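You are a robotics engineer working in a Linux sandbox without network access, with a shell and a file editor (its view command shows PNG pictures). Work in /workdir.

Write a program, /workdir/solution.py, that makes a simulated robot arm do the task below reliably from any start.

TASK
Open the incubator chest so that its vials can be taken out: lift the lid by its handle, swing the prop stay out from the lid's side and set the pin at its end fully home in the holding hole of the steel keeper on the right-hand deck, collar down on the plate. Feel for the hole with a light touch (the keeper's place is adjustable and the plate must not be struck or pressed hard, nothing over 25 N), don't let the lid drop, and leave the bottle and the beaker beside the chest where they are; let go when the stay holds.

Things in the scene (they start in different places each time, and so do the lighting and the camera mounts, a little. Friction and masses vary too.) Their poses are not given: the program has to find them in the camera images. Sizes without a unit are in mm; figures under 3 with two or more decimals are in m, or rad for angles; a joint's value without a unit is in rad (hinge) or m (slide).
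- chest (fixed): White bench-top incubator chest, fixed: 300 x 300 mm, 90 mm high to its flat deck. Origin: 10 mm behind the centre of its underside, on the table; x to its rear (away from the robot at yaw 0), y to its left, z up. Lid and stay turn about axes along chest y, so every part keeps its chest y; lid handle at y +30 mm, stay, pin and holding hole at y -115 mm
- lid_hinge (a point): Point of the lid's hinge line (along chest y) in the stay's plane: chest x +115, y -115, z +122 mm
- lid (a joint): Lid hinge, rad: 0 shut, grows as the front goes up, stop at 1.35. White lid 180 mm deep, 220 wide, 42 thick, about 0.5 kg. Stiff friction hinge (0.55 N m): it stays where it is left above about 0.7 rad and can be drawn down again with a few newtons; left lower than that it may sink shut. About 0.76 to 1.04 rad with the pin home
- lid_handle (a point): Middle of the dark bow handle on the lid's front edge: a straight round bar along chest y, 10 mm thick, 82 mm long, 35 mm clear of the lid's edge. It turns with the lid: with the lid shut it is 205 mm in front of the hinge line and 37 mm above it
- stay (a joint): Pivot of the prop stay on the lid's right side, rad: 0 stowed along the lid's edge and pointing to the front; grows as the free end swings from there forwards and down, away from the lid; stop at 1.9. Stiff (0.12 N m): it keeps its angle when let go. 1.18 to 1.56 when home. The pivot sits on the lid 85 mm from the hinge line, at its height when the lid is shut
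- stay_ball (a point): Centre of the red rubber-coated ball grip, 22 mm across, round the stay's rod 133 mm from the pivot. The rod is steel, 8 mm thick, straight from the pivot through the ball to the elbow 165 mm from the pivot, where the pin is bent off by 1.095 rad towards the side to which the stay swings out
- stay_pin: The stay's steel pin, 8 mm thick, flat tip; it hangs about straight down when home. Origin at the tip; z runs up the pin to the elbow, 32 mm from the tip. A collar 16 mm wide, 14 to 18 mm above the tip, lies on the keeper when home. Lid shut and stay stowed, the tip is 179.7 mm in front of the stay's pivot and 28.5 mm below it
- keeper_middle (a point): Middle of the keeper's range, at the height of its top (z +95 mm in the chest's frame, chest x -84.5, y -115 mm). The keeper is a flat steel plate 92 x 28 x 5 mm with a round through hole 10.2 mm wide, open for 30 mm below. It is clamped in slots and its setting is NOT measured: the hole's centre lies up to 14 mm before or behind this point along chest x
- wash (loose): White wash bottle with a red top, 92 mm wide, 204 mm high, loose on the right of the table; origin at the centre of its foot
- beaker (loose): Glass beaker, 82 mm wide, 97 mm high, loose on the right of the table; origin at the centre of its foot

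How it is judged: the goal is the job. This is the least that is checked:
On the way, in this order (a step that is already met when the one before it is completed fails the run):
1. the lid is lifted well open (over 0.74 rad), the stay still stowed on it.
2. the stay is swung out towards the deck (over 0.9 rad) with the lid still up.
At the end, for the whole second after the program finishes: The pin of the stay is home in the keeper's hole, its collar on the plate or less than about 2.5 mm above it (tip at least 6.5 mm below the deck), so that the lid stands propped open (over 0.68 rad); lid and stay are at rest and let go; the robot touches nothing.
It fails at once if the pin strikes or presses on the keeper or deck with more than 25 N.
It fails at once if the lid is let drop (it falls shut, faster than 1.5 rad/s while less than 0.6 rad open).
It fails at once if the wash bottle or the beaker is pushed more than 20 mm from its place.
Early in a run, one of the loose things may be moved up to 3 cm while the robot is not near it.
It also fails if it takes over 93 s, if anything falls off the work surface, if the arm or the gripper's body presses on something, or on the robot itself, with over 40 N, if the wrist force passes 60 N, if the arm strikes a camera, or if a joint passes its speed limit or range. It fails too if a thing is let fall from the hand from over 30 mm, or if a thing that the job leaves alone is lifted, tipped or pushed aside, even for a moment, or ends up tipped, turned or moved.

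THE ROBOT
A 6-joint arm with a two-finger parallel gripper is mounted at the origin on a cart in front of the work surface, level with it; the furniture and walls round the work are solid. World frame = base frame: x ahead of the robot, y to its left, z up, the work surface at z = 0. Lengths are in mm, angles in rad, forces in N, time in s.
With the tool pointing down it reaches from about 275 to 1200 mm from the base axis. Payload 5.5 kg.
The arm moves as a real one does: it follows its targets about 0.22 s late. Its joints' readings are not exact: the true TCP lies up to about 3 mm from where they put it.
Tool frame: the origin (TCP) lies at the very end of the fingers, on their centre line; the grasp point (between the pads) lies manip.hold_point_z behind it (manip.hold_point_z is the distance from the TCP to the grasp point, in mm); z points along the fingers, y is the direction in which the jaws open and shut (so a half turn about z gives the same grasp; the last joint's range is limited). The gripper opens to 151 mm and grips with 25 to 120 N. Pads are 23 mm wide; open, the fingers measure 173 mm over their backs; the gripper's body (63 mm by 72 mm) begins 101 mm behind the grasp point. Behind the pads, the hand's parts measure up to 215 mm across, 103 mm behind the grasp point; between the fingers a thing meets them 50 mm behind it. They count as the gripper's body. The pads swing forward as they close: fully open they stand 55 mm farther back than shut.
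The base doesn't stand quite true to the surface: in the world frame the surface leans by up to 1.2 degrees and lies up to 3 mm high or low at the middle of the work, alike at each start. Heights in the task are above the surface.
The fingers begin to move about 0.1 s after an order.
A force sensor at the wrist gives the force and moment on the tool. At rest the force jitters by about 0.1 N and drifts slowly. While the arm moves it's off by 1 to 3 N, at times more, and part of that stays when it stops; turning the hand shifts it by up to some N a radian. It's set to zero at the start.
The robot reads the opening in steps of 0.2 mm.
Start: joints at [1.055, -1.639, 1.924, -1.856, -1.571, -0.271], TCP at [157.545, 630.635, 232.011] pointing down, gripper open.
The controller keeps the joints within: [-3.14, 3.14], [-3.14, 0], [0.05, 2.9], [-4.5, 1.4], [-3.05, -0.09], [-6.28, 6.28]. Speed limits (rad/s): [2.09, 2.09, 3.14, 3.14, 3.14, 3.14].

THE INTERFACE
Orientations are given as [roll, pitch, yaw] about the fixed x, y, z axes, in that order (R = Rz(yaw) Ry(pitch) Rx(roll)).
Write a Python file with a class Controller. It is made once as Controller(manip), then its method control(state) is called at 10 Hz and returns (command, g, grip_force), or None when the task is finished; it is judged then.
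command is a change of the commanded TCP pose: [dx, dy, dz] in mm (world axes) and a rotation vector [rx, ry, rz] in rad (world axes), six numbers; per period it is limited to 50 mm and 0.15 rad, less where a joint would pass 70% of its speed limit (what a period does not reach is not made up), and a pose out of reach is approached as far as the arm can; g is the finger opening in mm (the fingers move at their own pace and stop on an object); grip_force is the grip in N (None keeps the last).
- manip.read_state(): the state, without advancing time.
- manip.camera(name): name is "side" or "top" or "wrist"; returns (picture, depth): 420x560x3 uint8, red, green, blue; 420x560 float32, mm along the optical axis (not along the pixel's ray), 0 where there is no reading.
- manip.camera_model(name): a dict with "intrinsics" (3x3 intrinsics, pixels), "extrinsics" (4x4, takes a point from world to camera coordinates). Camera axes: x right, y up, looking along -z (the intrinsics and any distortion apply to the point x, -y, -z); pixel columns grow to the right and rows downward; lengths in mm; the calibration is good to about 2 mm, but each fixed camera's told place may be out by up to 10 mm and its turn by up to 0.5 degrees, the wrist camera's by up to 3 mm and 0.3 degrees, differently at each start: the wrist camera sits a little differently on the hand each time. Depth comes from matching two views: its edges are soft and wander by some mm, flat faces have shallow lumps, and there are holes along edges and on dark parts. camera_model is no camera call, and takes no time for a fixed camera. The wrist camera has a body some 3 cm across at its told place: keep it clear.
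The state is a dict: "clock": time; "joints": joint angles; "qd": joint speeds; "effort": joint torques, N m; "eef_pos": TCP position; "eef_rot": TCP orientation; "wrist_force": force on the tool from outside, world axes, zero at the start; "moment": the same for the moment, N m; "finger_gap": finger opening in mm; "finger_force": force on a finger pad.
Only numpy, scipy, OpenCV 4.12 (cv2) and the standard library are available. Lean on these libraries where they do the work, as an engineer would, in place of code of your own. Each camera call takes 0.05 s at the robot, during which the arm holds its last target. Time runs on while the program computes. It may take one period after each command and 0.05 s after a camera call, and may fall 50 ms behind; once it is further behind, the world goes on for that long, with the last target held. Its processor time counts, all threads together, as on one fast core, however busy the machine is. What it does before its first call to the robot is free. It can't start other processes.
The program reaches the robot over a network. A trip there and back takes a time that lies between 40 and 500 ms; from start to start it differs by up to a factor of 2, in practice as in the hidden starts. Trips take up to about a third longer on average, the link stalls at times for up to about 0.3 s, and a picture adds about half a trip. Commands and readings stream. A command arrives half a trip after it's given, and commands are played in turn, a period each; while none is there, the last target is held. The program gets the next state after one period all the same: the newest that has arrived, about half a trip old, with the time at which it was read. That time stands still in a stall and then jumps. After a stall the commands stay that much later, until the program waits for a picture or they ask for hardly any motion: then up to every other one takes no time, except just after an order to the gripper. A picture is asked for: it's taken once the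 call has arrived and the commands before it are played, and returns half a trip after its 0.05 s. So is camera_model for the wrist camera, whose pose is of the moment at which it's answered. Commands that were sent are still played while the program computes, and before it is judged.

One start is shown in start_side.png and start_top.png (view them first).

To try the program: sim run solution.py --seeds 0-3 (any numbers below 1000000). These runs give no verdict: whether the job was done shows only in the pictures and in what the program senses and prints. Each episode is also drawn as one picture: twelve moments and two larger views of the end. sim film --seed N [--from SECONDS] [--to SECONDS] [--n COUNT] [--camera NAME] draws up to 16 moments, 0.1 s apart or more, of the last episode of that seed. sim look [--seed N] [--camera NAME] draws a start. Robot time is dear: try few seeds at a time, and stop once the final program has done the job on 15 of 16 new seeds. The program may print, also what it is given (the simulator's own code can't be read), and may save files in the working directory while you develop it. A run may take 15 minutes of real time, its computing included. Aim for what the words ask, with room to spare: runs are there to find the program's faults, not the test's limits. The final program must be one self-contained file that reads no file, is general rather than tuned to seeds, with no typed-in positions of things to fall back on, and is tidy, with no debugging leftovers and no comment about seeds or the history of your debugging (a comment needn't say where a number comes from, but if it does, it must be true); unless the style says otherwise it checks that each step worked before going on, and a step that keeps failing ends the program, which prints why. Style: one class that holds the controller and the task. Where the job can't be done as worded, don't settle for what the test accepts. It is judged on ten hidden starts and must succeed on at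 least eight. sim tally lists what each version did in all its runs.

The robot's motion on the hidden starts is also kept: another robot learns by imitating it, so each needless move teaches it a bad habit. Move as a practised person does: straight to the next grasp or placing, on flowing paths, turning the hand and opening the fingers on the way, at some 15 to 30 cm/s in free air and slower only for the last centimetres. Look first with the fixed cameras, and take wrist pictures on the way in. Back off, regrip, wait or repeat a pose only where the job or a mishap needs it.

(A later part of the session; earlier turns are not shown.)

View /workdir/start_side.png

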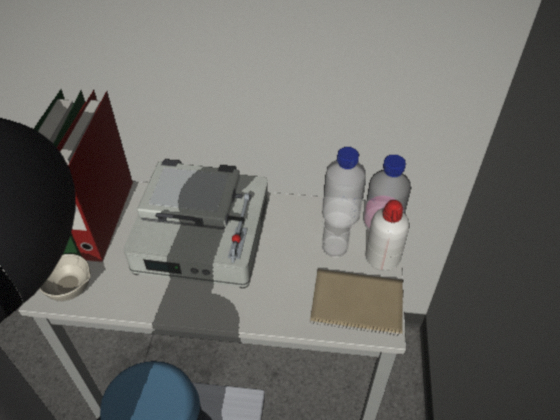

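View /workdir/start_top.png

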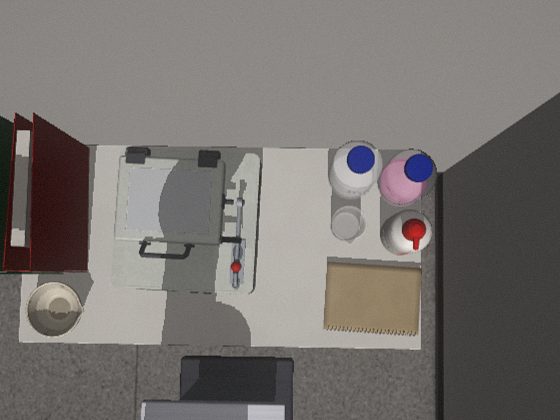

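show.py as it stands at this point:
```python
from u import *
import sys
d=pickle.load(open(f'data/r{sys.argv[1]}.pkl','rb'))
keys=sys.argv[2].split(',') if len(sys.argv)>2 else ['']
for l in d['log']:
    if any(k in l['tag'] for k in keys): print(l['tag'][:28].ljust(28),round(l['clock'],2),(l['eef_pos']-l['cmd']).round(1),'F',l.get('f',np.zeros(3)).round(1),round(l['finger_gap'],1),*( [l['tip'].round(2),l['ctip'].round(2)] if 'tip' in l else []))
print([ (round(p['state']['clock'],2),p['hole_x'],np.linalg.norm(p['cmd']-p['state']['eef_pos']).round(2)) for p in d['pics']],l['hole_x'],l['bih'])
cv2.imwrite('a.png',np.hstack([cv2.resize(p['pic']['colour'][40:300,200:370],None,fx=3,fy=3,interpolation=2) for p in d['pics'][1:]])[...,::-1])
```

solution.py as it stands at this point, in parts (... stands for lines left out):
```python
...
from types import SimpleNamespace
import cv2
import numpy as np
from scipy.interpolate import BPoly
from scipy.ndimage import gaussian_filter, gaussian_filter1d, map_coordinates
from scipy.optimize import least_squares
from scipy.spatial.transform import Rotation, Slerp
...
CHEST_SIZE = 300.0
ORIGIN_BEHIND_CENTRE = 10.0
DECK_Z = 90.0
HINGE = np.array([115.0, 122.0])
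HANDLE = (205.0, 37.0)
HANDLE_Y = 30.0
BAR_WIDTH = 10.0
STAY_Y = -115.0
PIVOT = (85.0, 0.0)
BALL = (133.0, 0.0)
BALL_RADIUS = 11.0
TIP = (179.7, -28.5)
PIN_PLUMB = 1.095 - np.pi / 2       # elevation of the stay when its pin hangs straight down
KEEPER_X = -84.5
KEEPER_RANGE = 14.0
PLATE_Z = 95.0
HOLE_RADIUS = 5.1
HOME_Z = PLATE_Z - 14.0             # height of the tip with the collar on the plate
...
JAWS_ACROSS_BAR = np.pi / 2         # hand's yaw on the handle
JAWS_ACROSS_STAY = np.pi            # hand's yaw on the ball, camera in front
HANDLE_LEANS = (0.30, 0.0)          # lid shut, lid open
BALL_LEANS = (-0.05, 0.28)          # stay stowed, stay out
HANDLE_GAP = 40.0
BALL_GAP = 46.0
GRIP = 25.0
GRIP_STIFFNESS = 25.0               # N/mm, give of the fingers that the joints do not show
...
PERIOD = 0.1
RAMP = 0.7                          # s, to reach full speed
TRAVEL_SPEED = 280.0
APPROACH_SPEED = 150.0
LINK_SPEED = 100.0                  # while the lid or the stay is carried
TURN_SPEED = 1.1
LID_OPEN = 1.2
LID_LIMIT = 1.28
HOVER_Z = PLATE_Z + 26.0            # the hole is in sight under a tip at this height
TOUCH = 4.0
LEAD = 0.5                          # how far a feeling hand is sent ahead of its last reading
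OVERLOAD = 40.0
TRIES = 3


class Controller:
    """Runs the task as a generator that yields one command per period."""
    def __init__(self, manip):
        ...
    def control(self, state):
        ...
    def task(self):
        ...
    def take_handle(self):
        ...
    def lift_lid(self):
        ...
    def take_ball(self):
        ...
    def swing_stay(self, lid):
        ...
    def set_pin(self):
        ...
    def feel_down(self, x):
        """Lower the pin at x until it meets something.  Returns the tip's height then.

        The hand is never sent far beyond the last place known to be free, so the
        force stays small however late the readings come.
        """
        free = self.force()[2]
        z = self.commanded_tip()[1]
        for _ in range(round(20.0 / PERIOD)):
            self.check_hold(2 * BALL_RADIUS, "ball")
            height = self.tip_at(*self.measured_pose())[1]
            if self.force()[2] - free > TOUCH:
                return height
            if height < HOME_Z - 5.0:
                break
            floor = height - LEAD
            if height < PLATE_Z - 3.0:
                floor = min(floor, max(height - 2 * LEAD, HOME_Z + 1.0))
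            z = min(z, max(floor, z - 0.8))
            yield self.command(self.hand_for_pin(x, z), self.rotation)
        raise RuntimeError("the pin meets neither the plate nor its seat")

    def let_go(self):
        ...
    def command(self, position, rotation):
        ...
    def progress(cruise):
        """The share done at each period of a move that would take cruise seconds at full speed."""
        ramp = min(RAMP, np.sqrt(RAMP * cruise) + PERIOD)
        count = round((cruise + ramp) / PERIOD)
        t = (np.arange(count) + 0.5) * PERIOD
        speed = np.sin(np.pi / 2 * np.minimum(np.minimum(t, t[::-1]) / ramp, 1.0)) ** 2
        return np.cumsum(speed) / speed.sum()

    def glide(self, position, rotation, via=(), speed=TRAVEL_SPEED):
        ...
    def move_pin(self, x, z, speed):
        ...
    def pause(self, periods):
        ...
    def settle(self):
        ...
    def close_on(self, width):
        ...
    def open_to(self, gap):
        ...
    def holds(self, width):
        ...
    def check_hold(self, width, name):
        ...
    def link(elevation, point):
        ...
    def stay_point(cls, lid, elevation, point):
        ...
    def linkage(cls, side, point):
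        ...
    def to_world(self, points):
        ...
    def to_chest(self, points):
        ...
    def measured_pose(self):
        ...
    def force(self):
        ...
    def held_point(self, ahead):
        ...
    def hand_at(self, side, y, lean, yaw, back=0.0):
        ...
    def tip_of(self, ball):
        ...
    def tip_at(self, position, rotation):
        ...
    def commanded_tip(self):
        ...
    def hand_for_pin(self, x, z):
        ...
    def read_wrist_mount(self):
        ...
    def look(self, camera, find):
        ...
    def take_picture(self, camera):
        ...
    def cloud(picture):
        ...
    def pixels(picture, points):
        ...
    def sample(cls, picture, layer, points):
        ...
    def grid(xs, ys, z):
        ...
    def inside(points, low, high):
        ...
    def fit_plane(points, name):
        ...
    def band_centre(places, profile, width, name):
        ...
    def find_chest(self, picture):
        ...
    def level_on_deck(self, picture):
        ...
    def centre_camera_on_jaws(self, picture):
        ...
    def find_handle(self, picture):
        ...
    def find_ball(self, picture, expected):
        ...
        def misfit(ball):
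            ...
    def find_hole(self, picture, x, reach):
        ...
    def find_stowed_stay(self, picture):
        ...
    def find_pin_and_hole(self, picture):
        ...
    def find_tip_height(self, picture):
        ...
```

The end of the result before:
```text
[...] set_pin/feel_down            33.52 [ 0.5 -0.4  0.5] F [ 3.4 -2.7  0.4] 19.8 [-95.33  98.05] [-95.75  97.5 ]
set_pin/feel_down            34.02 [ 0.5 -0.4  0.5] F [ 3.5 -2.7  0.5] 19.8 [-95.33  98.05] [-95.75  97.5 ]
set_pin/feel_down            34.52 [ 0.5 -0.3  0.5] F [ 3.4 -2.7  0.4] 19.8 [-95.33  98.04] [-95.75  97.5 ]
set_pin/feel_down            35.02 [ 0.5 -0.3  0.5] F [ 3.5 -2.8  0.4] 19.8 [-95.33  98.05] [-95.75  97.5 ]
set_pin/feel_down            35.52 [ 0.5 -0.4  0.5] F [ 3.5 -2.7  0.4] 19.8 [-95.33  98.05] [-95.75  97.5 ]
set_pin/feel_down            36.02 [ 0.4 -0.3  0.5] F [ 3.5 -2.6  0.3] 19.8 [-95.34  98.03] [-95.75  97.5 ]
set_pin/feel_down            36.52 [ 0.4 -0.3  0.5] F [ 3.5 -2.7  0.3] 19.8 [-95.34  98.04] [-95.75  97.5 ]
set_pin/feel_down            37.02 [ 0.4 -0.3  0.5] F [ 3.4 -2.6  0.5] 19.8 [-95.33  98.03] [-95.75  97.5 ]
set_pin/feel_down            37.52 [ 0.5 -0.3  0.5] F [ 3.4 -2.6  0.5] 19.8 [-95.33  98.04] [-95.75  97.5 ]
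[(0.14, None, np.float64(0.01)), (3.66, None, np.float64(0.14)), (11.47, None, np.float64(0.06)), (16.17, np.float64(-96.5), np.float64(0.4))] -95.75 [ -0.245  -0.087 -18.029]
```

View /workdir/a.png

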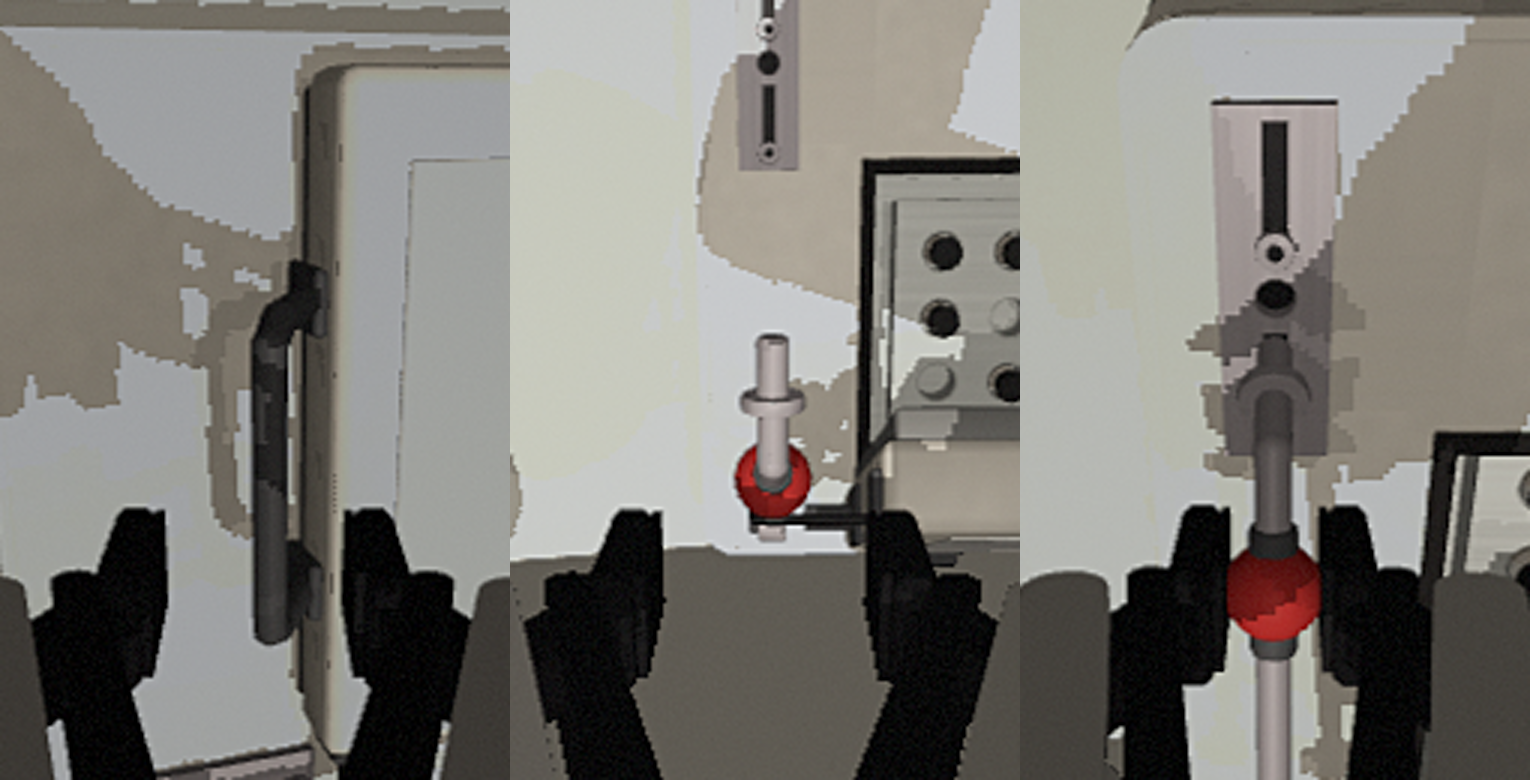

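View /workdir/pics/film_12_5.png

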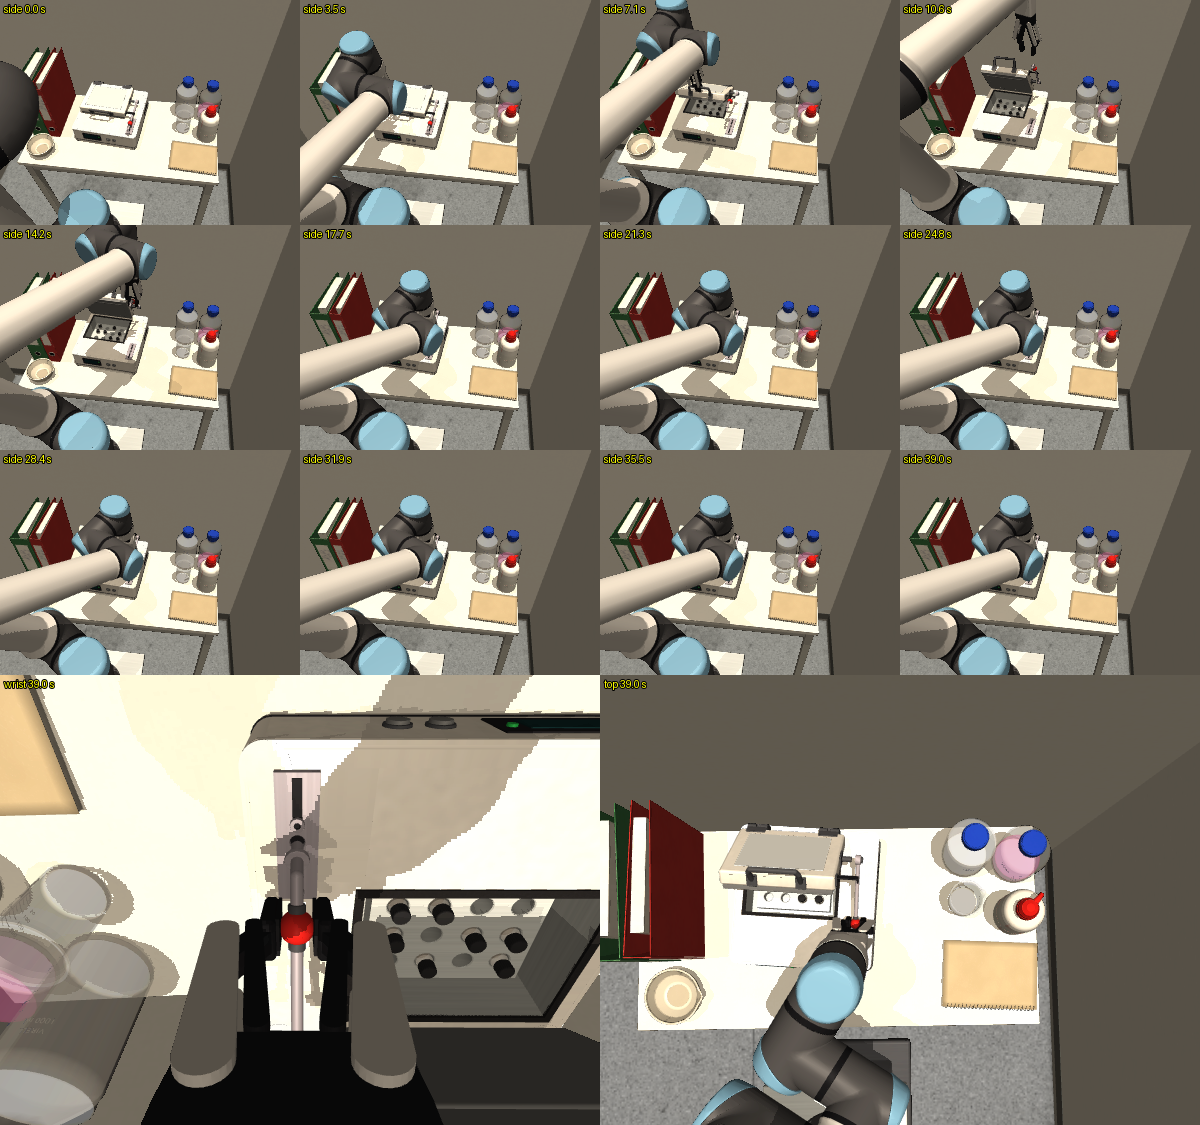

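```bash
cd /workdir; python3 - <<'E'
s=open('solution.py').read()
s=s.replace('''        z = self.commanded_tip()[1]
        for _ in range(round(20.0''','''        z = self.commanded_tip()[1]
        trail = self.tip_at(*self.measured_pose())[1] - z
        for _ in range(round(20.0''')
s=s.replace('''            floor = height - LEAD
''','''            floor = height - trail - LEAD
''').replace("max(height - 2 * LEAD, HOME_Z + 1.0)","max(floor - 2 * LEAD, HOME_Z + 1.0)").replace("z = min(z, max(floor, z - 0.8))","z = min(z - 0.02, max(floor, z - 0.8))").replace('LEAD = 0.5 ','LEAD = 0.7 ')
open('solution.py','w').write(s)
E
cat solution.py wrap.txt > dev.py; sim run dev.py --seeds 6-7; python3 show.py 12 feel,let_go,settle
```

```text
seed 6: ran (6.21 s)
  peaks (forces smoothed over 0.04 s; joint_speed as a share of its limit): {'wrist_N': 1.07, 'joint_speed': 0.4}
  printed:
    Traceback (most recent call last):
      File "/workdir/dev.py", line 605, in control
        try: r=super().control(st)
               ~~~~~~~~~~~~~~~^^^^
      File "/workdir/dev.py", line 82, in control
        return next(self.script, None)
      File "/workdir/dev.py", line 94, in task
        yield from self.take_handle()
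      File "/workdir/dev.py", line 112, in take_handle
        yield from self.glide(*self.hand_at(bar, HANDLE_Y, lean, JAWS_ACROSS_BAR),
      File "/workdir/dev.py", line 257, in glide
        yield self.command(curve(np.interp(done * length[-1], length, knots)), turn(done))
                                                                               ~~~~^^^^^^
      File "scipy/spatial/transform/_rotation.pyx", line 3816, in scipy.spatial.transform._rotation.Slerp.__call__
    ValueError: Interpolation times must be within the range [0, 1], both inclusive.
    saved r12
seed 7: ran (14.24 s, 0.06 s of it while the program computed)
  peaks (forces smoothed over 0.04 s; joint_speed as a share of its limit): {'wrist_N': 11.25, 'joint_speed': 0.42}
  printed:
    Traceback (most recent call last):
      File "/workdir/dev.py", line 605, in control
        try: r=super().control(st)
               ~~~~~~~~~~~~~~~^^^^
      File "/workdir/dev.py", line 82, in control
        return next(self.script, None)
      File "/workdir/dev.py", line 96, in task
        lid = yield from self.take_ball()
              ^^^^^^^^^^^^^^^^^^^^^^^^^^^
      File "/workdir/dev.py", line 153, in take_ball
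        yield from self.glide(*self.hand_at(ball, STAY_Y, lean, JAWS_ACROSS_STAY),
      File "/workdir/dev.py", line 257, in glide
        yield self.command(curve(np.interp(done * length[-1], length, knots)), turn(done))
                                                                               ~~~~^^^^^^
      File "scipy/spatial/transform/_rotation.pyx", line 3816, in scipy.spatial.transform._rotation.Slerp.__call__
    ValueError: Interpolation times must be within the range [0, 1], both inclusive.
    saved r13
seed 6 drawn, picture: /workdir/pics/film_14_6.png
seed 7 drawn, picture: /workdir/pics/film_14_7.png
2 run
[(0.14, None, np.float64(0.01)), (3.77, None, np.float64(0.15))] None None
```

```bash
cd /workdir; python3 - <<'E'
s=open('solution.py').read()
s=s.replace("        return np.cumsum(speed) / speed.sum()","        way = np.cumsum(speed)\n        return way / way[-1]")
open('solution.py','w').write(s)
E
cat solution.py wrap.txt > dev.py; sim run dev.py --seeds 6-7; python3 show.py 14 feel,let_go,settle;python3 show.py 15 feel,let_go,settle
```

```text
seed 6: ran (26.98 s, 0.2 s of it while the program computed)
  peaks (forces smoothed over 0.04 s; joint_speed as a share of its limit): {'wrist_N': 22.26, 'joint_speed': 0.42}
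  printed:
    The lid stands propped open, the pin is home.
    saved r15
seed 7: ran (25.89 s, 0.21 s of it while the program computed)
  peaks (forces smoothed over 0.04 s; joint_speed as a share of its limit): {'wrist_N': 11.64, 'joint_speed': 0.42}
  printed:
    The lid stands propped open, the pin is home.
    saved r14
seed 6 drawn, picture: /workdir/pics/film_16_6.png
seed 7 drawn, picture: /workdir/pics/film_16_7.png
2 run
set_pin/settle/pause         17.99 [ 1.1 -0.4  2.1] F [ 4.1 -1.6  1.1] 19.6 [-88.01  99.94] [-88.75  97.5 ]
set_pin/settle/pause         18.09 [ 0.8 -0.3  1.3] F [ 3.9 -1.3  0.8] 19.6 [-88.17  98.97] [-88.75  97.5 ]
set_pin/feel_down            18.19 [ 0.8 -0.4  1.5] F [ 3.9 -1.4  0.8] 19.6 [-88.23  98.5 ] [-88.75  96.8 ]
set_pin/feel_down            18.29 [ 0.8 -0.3  1.5] F [ 3.8 -1.5  0.8] 19.6 [-88.26  98.29] [-88.75  96.58]
set_pin/feel_down            18.39 [ 0.8 -0.3  1.5] F [ 3.8 -1.4  1.1] 19.6 [-88.27  98.07] [-88.75  96.36]
set_pin/feel_down            18.49 [ 0.8 -0.3  1.5] F [ 3.8 -1.4  0.9] 19.6 [-88.27  97.73] [-88.75  96.02]
set_pin/feel_down            18.59 [ 0.7 -0.4  1.5] F [ 3.9 -1.6  0.8] 19.6 [-88.28  97.42] [-88.75  95.72]
set_pin/feel_down            18.69 [ 0.7 -0.3  1.5] F [ 3.8 -1.4  0.9] 19.6 [-88.29  97.13] [-88.75  95.43]
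set_pin/feel_down            18.79 [ 0.7 -0.3  1.5] F [ 3.9 -1.5  0.8] 19.6 [-88.28  96.84] [-88.75  95.14]
set_pin/feel_down            18.89 [ 0.8 -0.4  1.5] F [ 3.9 -1.5  1. ] 19.6 [-88.28  96.54] [-88.76  94.83]
set_pin/feel_down            18.99 [ 0.8 -0.4  1.5] F [ 3.8 -1.5  0.7] 19.6 [-88.28  96.24] [-88.77  94.54]
set_pin/feel_down            19.09 [ 0.8 -0.4  1.5] F [ 4.1 -1.6  0.7] 19.6 [-88.28  95.94] [-88.78  94.24]
set_pin/feel_down            19.19 [ 0.8 -0.4  1.5] F [ 4.  -1.7  0.6] 19.6 [-88.29  95.64] [-88.79  93.94]
set_pin/feel_down            19.29 [ 0.8 -0.4  1.5] F [ 4.  -1.7  0.8] 19.6 [-88.29  95.34] [-88.8   93.64]
set_pin/feel_down            19.39 [ 0.8 -0.4  1.5] F [ 4.  -1.5  0.8] 19.6 [-88.3   95.05] [-88.81  93.35]
set_pin/feel_down            19.49 [ 0.8 -0.4  1.5] F [ 3.9 -1.6  0.8] 19.6 [-88.31  94.74] [-88.82  93.04]
set_pin/feel_down            19.59 [ 0.8 -0.4  1.5] F [ 3.8 -1.6  0.8] 19.6 [-88.32  94.46] [-88.82  92.76]
set_pin/feel_down            19.69 [ 0.8 -0.4  1.5] F [ 3.7 -1.5  0.8] 19.6 [-88.33  94.15] [-88.83  92.45]
set_pin/feel_down            19.79 [ 0.8 -0.4  1.5] F [ 3.8 -1.6  0.8] 19.6 [-88.34  93.86] [-88.84  92.16]
set_pin/feel_down            19.89 [ 0.8 -0.4  1.5] F [ 4.  -1.4  0.8] 19.6 [-88.35  93.56] [-88.85  91.85]
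set_pin/feel_down            19.99 [ 0.8 -0.4  1.5] F [ 3.7 -1.5  0.8] 19.6 [-88.36  93.25] [-88.85  91.54]
set_pin/feel_down            20.09 [ 0.8 -0.4  1.5] F [ 3.8 -1.5  1. ] 19.6 [-88.36  92.97] [-88.86  91.26]
set_pin/feel_down            20.19 [ 0.8 -0.4  1.5] F [ 3.9 -1.5  1. ] 19.6 [-88.37  92.65] [-88.87  90.95]
set_pin/feel_down            20.29 [ 0.8 -0.4  1.5] F [ 3.8 -1.6  0.9] 19.6 [-88.38  92.35] [-88.87  90.65]
set_pin/feel_down            20.39 [ 0.8 -0.4  1.5] F [ 3.8 -1.6  0.8] 19.6 [-88.39  92.05] [-88.88  90.35]
set_pin/feel_down            20.49 [ 0.9 -0.4  1.9] F [ 3.8 -1.6  1.1] 19.6 [-88.4   91.75] [-88.89  89.55]
set_pin/feel_down            20.59 [ 1.  -0.4  2.4] F [ 3.8 -1.7  0.9] 19.6 [-88.4   91.46] [-88.9   88.75]
set_pin/feel_down            20.69 [ 1.1 -0.4  2.7] F [ 3.8 -1.7  1. ] 19.6 [-88.4   91.06] [-88.91  87.96]
set_pin/feel_down            20.79 [ 1.1 -0.4  2.7] F [ 3.9 -1.6  1.1] 19.6 [-88.4   90.48] [-88.91  87.38]
set_pin/feel_down            20.89 [ 1.  -0.4  2.7] F [ 3.7 -1.6  0.9] 19.6 [-88.4   89.79] [-88.91  86.68]
set_pin/feel_down            20.99 [ 1.  -0.4  2.7] F [ 3.8 -1.8  1. ] 19.6 [-88.43  89.06] [-88.91  85.95]
set_pin/feel_down            21.09 [ 1.  -0.4  2.7] F [ 3.6 -1.8  0.8] 19.6 [-88.42  88.39] [-88.91  85.29]
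set_pin/feel_down            21.19 [ 1.  -0.4  2.7] F [ 3.6 -1.9  1.2] 19.6 [-88.44  87.69] [-88.91  84.58]
set_pin/feel_down            21.29 [ 1.  -0.4  2.7] F [ 3.6 -1.9  1. ] 19.6 [-88.43  87.01] [-88.9  83.9]
set_pin/feel_down            21.39 [ 1.  -0.4  2.8] F [ 3.6 -1.8  1. ] 19.6 [-88.42  86.32] [-88.89  83.22]
set_pin/feel_down            21.49 [ 1.  -0.4  2.8] F [ 3.4 -2.   1.2] 19.6 [-88.42  85.61] [-88.88  82.51]
set_pin/feel_down            21.59 [ 1.  -0.4  2.6] F [ 3.5 -2.   0.8] 19.6 [-88.42  84.93] [-88.88  82.  ]
set_pin/feel_down            21.69 [ 0.8 -0.4  2. ] F [ 3.6 -2.   1.1] 19.6 [-88.41  84.24] [-88.88  81.98]
set_pin/feel_down            21.79 [ 0.7 -0.4  1.5] F [ 3.7 -2.1  0.9] 19.6 [-88.41  83.56] [-88.87  81.86]
set_pin/feel_down            21.89 [ 0.7 -0.4  1.5] F [ 3.6 -2.2  1.1] 19.6 [-88.4   83.08] [-88.86  81.38]
set_pin/feel_down            21.99 [ 0.7 -0.4  1.5] F [ 3.5 -2.   1. ] 19.6 [-88.41  82.78] [-88.86  81.08]
set_pin/feel_down            22.09 [ 0.7 -0.4  1.5] F [ 3.6 -2.   1.1] 19.6 [-88.38  82.55] [-88.85  80.84]
set_pin/feel_down            22.19 [ 0.7 -0.4  1.5] F [ 3.5 -2.   1. ] 19.6 [-88.37  82.22] [-88.84  80.52]
set_pin/feel_down            22.29 [ 0.7 -0.4  1.5] F [ 3.6 -2.3  1. ] 19.6 [-88.38  81.9 ] [-88.84  80.2 ]
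set_pin/feel_down            22.39 [ 0.7 -0.4  1.5] F [ 3.5 -2.2  1.1] 19.6 [-88.37  81.62] [-88.83  79.91]
set_pin/feel_down            22.49 [ 0.7 -0.4  1.5] F [ 3.6 -2.2  0.9] 19.6 [-88.36  81.3 ] [-88.82  79.6 ]
set_pin/feel_down            22.59 [ 0.7 -0.4  1.5] F [ 3.4 -2.1  1.4] 19.6 [-88.35  81.02] [-88.81  79.31]
let_go/open_to/pause         22.69 [ 0.7 -0.5  1.4] F [-0.1 -1.   6.5] 19.6 [-88.28  80.88] [-88.81  79.31]
let_go/open_to/pause         22.79 [ 0.8 -0.5  1.4] F [-3.4 -0.1 11. ] 19.6 [-88.21  80.78] [-88.81  79.31]
let_go/glide                 22.89 [ 0.4 -0.2  0.5] F [-0.7  0.5 -0.1] 27.3 [-88.53  80.07] [-88.94  79.56]
let_go/glide                 22.99 [ 0.6 -0.1 -1.9] F [-0.5 -0.1  0.2] 43.2 [-88.82  79.45] [-90.08  81.77]
let_go/glide                 23.09 [ 1.9 -0.2 -6.6] F [-0.5  0.1  0.2] 46.1 [-88.86  79.43] [-93.    87.51]
let_go/glide                 23.19 [  4.   -0.3 -14.5] F [-0.3  0.2 -0.2] 46.1 [-89.18  79.91] [-98.07  97.73]
let_go/glide                 23.29 [  6.7  -0.5 -24.5] F [-0.5 -0.3 -0.7] 46.1 [-90.24  81.87] [-105.12  112.55]
let_go/glide                 23.39 [  9.6  -0.7 -34.9] F [-0.4 -0.  -0.6] 46.1 [-92.63  86.48] [-113.51  131.3 ]
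let_go/glide                 23.49 [ 11.   -0.8 -39.9] F [-0.2  0.4 -1.1] 46.1 [-96.7  94.7] [-120.18  147.32]
let_go/glide                 23.59 [ 10.7  -0.9 -38.5] F [-0.   0.1  0.2] 46.1 [-102.44  106.92] [-124.79  159.12]
let_go/glide                 23.69 [  9.   -0.9 -31.6] F [-0.5 -0.4 -0. ] 46.1 [-109.1   121.91] [-127.39  166.12]
let_go/glide                 23.79 [  6.5  -0.7 -22.2] F [-0.9 -0.2 -0.2] 46.1 [-115.47  136.9 ] [-128.39  168.9 ]
let_go/glide                 23.89 [  4.1  -0.5 -13.3] F [-0.3 -0.   0.4] 46.1 [-120.66  149.61] [-128.5   169.22]
let_go/look/pause            23.99 [ 2.2 -0.3 -6.9] F [-0.5  0.1  0.2] 46.1 [-124.31  158.78] [-128.5   169.22]
let_go/look/pause            24.09 [ 1.1 -0.2 -3.2] F [-0.3 -0.2  0.2] 46.1 [-126.48  164.3 ] [-128.5   169.22]
let_go/look/pause            24.19 [ 0.5 -0.1 -1.4] F [-0.1 -0.   0.2] 46.1 [-127.59  167.09] [-128.5   169.22]
let_go/look/pause            24.29 [ 0.2 -0.  -0.6] F [-0.5  0.1  0.2] 46.1 [-128.11  168.28] [-128.5   169.22]
[(0.13, None, np.float64(0.01)), (3.65, None, np.float64(0.15)), (11.66, None, np.float64(0.01)), (16.72, np.float64(-87.5), np.float64(0.51)), (24.51, np.float64(-88.75), np.float64(0.09))] -88.75 [ -0.972  -0.073 -16.9  ]
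set_pin/settle/pause         18.05 [ 1.4 -0.2  3.1] F [4.9 0.6 1.3] 19.4 [-69.87 101.09] [-70.5  97.5]
set_pin/settle/pause         18.15 [ 1.  -0.2  1.8] F [4.8 0.3 1.3] 19.4 [-69.96  99.6 ] [-70.5  97.5]
set_pin/settle/pause         18.25 [ 0.8 -0.1  1.1] F [4.5 0.3 1.4] 19.4 [-70.    98.79] [-70.5  97.5]
set_pin/feel_down            18.35 [ 0.8 -0.2  1.4] F [4.5 0.4 1.7] 19.4 [-70.02  98.44] [-70.5  96.8]
set_pin/feel_down            18.45 [ 0.8 -0.2  1.4] F [4.5 0.4 1.7] 19.4 [-70.02  98.29] [-70.5   96.65]
set_pin/feel_down            18.55 [ 0.8 -0.2  1.4] F [4.7 0.5 1.6] 19.4 [-70.02  98.18] [-70.5   96.54]
set_pin/feel_down            18.65 [ 0.8 -0.2  1.4] F [4.6 0.5 1.5] 19.4 [-70.02  97.88] [-70.5   96.24]
set_pin/feel_down            18.75 [ 0.8 -0.2  1.4] F [4.6 0.5 1.5] 19.4 [-70.03  97.6 ] [-70.5   95.96]
set_pin/feel_down            18.85 [ 0.8 -0.2  1.4] F [4.5 0.4 1.6] 19.4 [-70.02  97.38] [-70.5   95.75]
set_pin/feel_down            18.95 [ 0.8 -0.2  1.4] F [4.5 0.5 1.6] 19.4 [-70.03  97.13] [-70.5  95.5]
set_pin/feel_down            19.05 [ 0.8 -0.2  1.4] F [4.5 0.6 1.4] 19.4 [-70.02  96.89] [-70.5   95.25]
set_pin/feel_down            19.15 [ 0.8 -0.2  1.4] F [4.4 0.5 1.6] 19.4 [-70.02  96.65] [-70.5   95.01]
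set_pin/feel_down            19.25 [ 0.8 -0.2  1.4] F [4.6 0.5 1.4] 19.4 [-70.03  96.4 ] [-70.5   94.77]
set_pin/feel_down            19.35 [ 0.8 -0.2  1.4] F [4.7 0.4 1.6] 19.4 [-70.02  96.16] [-70.51  94.52]
set_pin/feel_down            19.45 [ 0.8 -0.2  1.4] F [4.7 0.4 1.6] 19.4 [-70.02  95.92] [-70.51  94.28]
set_pin/feel_down            19.55 [ 0.8 -0.2  1.4] F [4.6 0.5 1.6] 19.4 [-70.02  95.68] [-70.51  94.04]
set_pin/feel_down            19.65 [ 0.8 -0.2  1.4] F [4.5 0.5 1.7] 19.4 [-70.02  95.42] [-70.51  93.78]
set_pin/feel_down            19.75 [ 0.8 -0.2  1.4] F [4.6 0.4 1.7] 19.4 [-70.02  95.19] [-70.51  93.55]
set_pin/feel_down            19.85 [ 0.8 -0.2  1.4] F [4.6 0.4 1.7] 19.4 [-70.04  94.95] [-70.51  93.31]
set_pin/feel_down            19.95 [ 0.8 -0.2  1.4] F [4.6 0.5 1.6] 19.4 [-70.03  94.69] [-70.51  93.05]
set_pin/feel_down            20.05 [ 0.8 -0.2  1.4] F [4.6 0.6 1.8] 19.4 [-70.03  94.45] [-70.52  92.81]
set_pin/feel_down            20.15 [ 0.8 -0.2  1.4] F [4.5 0.6 1.7] 19.4 [-70.03  94.21] [-70.52  92.57]
set_pin/feel_down            20.25 [ 0.8 -0.2  1.4] F [4.5 0.5 1.7] 19.4 [-70.04  93.96] [-70.52  92.32]
set_pin/feel_down            20.35 [ 0.8 -0.2  1.4] F [4.4 0.5 1.7] 19.4 [-70.04  93.7 ] [-70.52  92.07]
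set_pin/feel_down            20.45 [ 0.8 -0.2  1.4] F [4.5 0.5 1.7] 19.4 [-70.04  93.46] [-70.51  91.83]
set_pin/feel_down            20.55 [ 0.8 -0.2  1.4] F [4.3 0.3 1.7] 19.4 [-70.04  93.22] [-70.51  91.58]
set_pin/feel_down            20.65 [ 0.8 -0.2  1.4] F [4.3 0.3 1.6] 19.4 [-70.04  92.99] [-70.51  91.35]
set_pin/feel_down            20.75 [ 0.8 -0.2  1.4] F [4.3 0.3 1.7] 19.4 [-70.03  92.73] [-70.51  91.1 ]
set_pin/feel_down            20.85 [ 0.8 -0.2  1.4] F [4.3 0.2 1.7] 19.4 [-70.04  92.48] [-70.51  90.84]
set_pin/feel_down            20.95 [ 0.8 -0.2  1.4] F [4.4 0.4 1.7] 19.4 [-70.04  92.25] [-70.51  90.61]
set_pin/feel_down            21.05 [ 0.8 -0.2  1.4] F [4.4 0.1 1.5] 19.4 [-70.03  92.01] [-70.5   90.37]
set_pin/feel_down            21.15 [ 1.  -0.2  1.9] F [4.4 0.2 1.4] 19.4 [-70.03  91.76] [-70.49  89.57]
set_pin/feel_down            21.25 [ 1.1 -0.2  2.4] F [4.4 0.3 1.5] 19.4 [-70.03  91.5 ] [-70.48  88.77]
set_pin/feel_down            21.35 [ 1.1 -0.2  2.6] F [4.3 0.3 1.6] 19.4 [-70.03  91.23] [-70.47  88.2 ]
set_pin/feel_down            21.45 [ 1.1 -0.2  2.6] F [4.4 0.3 1.8] 19.4 [-70.02  90.74] [-70.46  87.7 ]
set_pin/feel_down            21.55 [ 1.1 -0.2  2.6] F [4.4 0.2 1.7] 19.4 [-70.01  90.12] [-70.44  87.08]
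set_pin/feel_down            21.65 [ 1.1 -0.2  2.7] F [4.3 0.3 1.6] 19.4 [-70.    89.47] [-70.43  86.43]
set_pin/feel_down            21.75 [ 1.1 -0.2  2.7] F [4.2 0.1 2. ] 19.4 [-69.99  88.89] [-70.41  85.86]
set_pin/feel_down            21.85 [ 1.1 -0.2  2.7] F [4.3 0.3 1.8] 19.4 [-69.97  88.31] [-70.39  85.27]
set_pin/feel_down            21.95 [ 1.1 -0.2  2.7] F [4.3 0.5 1.7] 19.4 [-69.95  87.72] [-70.37  84.69]
set_pin/feel_down            22.04 [ 1.1 -0.2  2.7] F [4.2 0.2 1.5] 19.4 [-69.93  87.16] [-70.34  84.13]
set_pin/feel_down            22.15 [ 1.1 -0.2  2.7] F [ 4.1 -0.   1.8] 19.4 [-69.92  86.51] [-70.32  83.47]
set_pin/feel_down            22.25 [ 1.1 -0.2  2.7] F [4.2 0.2 1.8] 19.4 [-69.9   85.91] [-70.29  82.87]
set_pin/feel_down            22.35 [ 1.1 -0.2  2.7] F [3.8 0.2 1.8] 19.4 [-69.87  85.33] [-70.26  82.29]
set_pin/feel_down            22.45 [ 1.  -0.2  2.4] F [4.  0.1 1.6] 19.4 [-69.85  84.74] [-70.25  82.  ]
set_pin/feel_down            22.55 [ 0.9 -0.2  1.9] F [4.  0.3 1.5] 19.4 [-69.83  84.13] [-70.25  81.98]
set_pin/feel_down            22.65 [ 0.8 -0.2  1.5] F [4.  0.3 1.4] 19.4 [-69.81  83.54] [-70.24  81.9 ]
set_pin/feel_down            22.75 [ 0.8 -0.2  1.5] F [4.  0.1 1.4] 19.4 [-69.79  83.09] [-70.22  81.45]
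set_pin/feel_down            22.85 [ 0.8 -0.2  1.5] F [4.  0.1 1.5] 19.4 [-69.78  82.83] [-70.21  81.19]
set_pin/feel_down            22.95 [ 0.8 -0.2  1.5] F [3.9 0.2 1.6] 19.4 [-69.76  82.65] [-70.2   81.01]
set_pin/feel_down            23.05 [ 0.8 -0.2  1.5] F [3.9 0.1 1.8] 19.4 [-69.74  82.4 ] [-70.18  80.76]
set_pin/feel_down            23.15 [ 0.8 -0.2  1.5] F [ 3.8 -0.   1.5] 19.4 [-69.74  82.12] [-70.17  80.49]
set_pin/feel_down            23.25 [ 0.8 -0.2  1.5] F [ 4.  -0.   1.7] 19.4 [-69.72  81.89] [-70.15  80.25]
set_pin/feel_down            23.35 [ 0.8 -0.2  1.5] F [ 3.9 -0.1  1.7] 19.4 [-69.71  81.63] [-70.14  80.  ]
set_pin/feel_down            23.45 [ 0.8 -0.2  1.5] F [ 3.9 -0.1  1.8] 19.4 [-69.7   81.38] [-70.12  79.75]
set_pin/feel_down            23.55 [ 0.8 -0.2  1.5] F [ 3.9 -0.1  1.9] 19.4 [-69.68  81.14] [-70.11  79.5 ]
set_pin/feel_down            23.65 [ 0.8 -0.2  1.5] F [ 3.8 -0.1  2.2] 19.4 [-69.67  80.89] [-70.09  79.25]
let_go/open_to/pause         23.75 [ 0.8 -0.2  1.4] F [1.3 1.  6. ] 19.4 [-69.6   80.78] [-70.09  79.25]
let_go/open_to/pause         23.85 [ 0.8 -0.3  1.3] F [-1.   2.1  9.7] 19.4 [-69.55  80.7 ] [-70.09  79.25]
let_go/glide                 23.95 [ 0.9 -0.3  1. ] F [2.8 1.2 1.3] 20.9 [-69.52  80.58] [-70.23  79.5 ]
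let_go/glide                 24.05 [ 0.6 -0.  -1.8] F [-0.4 -0.3 -0.1] 36.5 [-70.08  79.48] [-71.41  81.68]
let_go/glide                 24.15 [ 1.9 -0.1 -6.7] F [-0.5 -0.3  0. ] 45.9 [-70.12  79.32] [-74.43  87.35]
let_go/glide                 24.25 [  4.1  -0.1 -14.7] F [-0.4 -0.4 -0.1] 46.1 [-70.25  79.52] [-79.64  97.43]
let_go/glide                 24.35 [  7.   -0.2 -25.4] F [-0.2 -0.3 -0.3] 46.1 [-70.97  80.68] [-86.85 112.02]
let_go/glide                 24.45 [ 10.1  -0.2 -36.9] F [-0.8 -0.3 -0.9] 46.1 [-72.81  84.02] [-95.34 130.36]
let_go/glide                 24.55 [ 11.8  -0.3 -43.1] F [-0.6 -0.2 -0.5] 46.1 [-76.26  90.59] [-102.03  145.86]
let_go/glide                 24.65 [ 11.9  -0.4 -42.9] F [-0.7  0.3 -0.5] 46.1 [-81.49 101.  ] [-106.61  157.11]
let_go/glide                 24.75 [ 10.3  -0.5 -36.5] F [-1.  -0.5 -0.1] 46.1 [-88.1  114.93] [-109.17  163.66]
let_go/glide                 24.85 [  7.7  -0.5 -26.7] F [-0.9 -0.1 -0.2] 46.1 [-94.84 129.92] [-110.15  166.23]
let_go/glide                 24.95 [  5.   -0.4 -16.8] F [-0.2 -0.3  0.3] 46.1 [-100.62  143.38] [-110.27  166.53]
let_go/look/pause            25.05 [ 2.9 -0.3 -9.2] F [-0.6 -0.1  0.3] 46.1 [-104.9   153.65] [-110.27  166.53]
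let_go/look/pause            25.15 [ 1.5 -0.2 -4.4] F [-0.5 -0.   0.4] 46.1 [-107.6   160.24] [-110.27  166.53]
let_go/look/pause            25.25 [ 0.7 -0.1 -2. ] F [-0.6 -0.3  0.2] 46.1 [-109.05  163.73] [-110.27  166.53]
let_go/look/pause            25.35 [ 0.3 -0.1 -0.8] F [-0.5 -0.2  0.1] 46.1 [-109.74  165.34] [-110.27  166.53]
[(0.14, None, np.float64(0.01)), (3.77, None, np.float64(0.15)), (11.69, None, np.float64(0.06)), (16.98, np.float64(-69.0), np.float64(1.49)), (25.61, np.float64(-70.5), np.float64(0.11))] -70.5 [  1.168  -0.013 -17.871]
```

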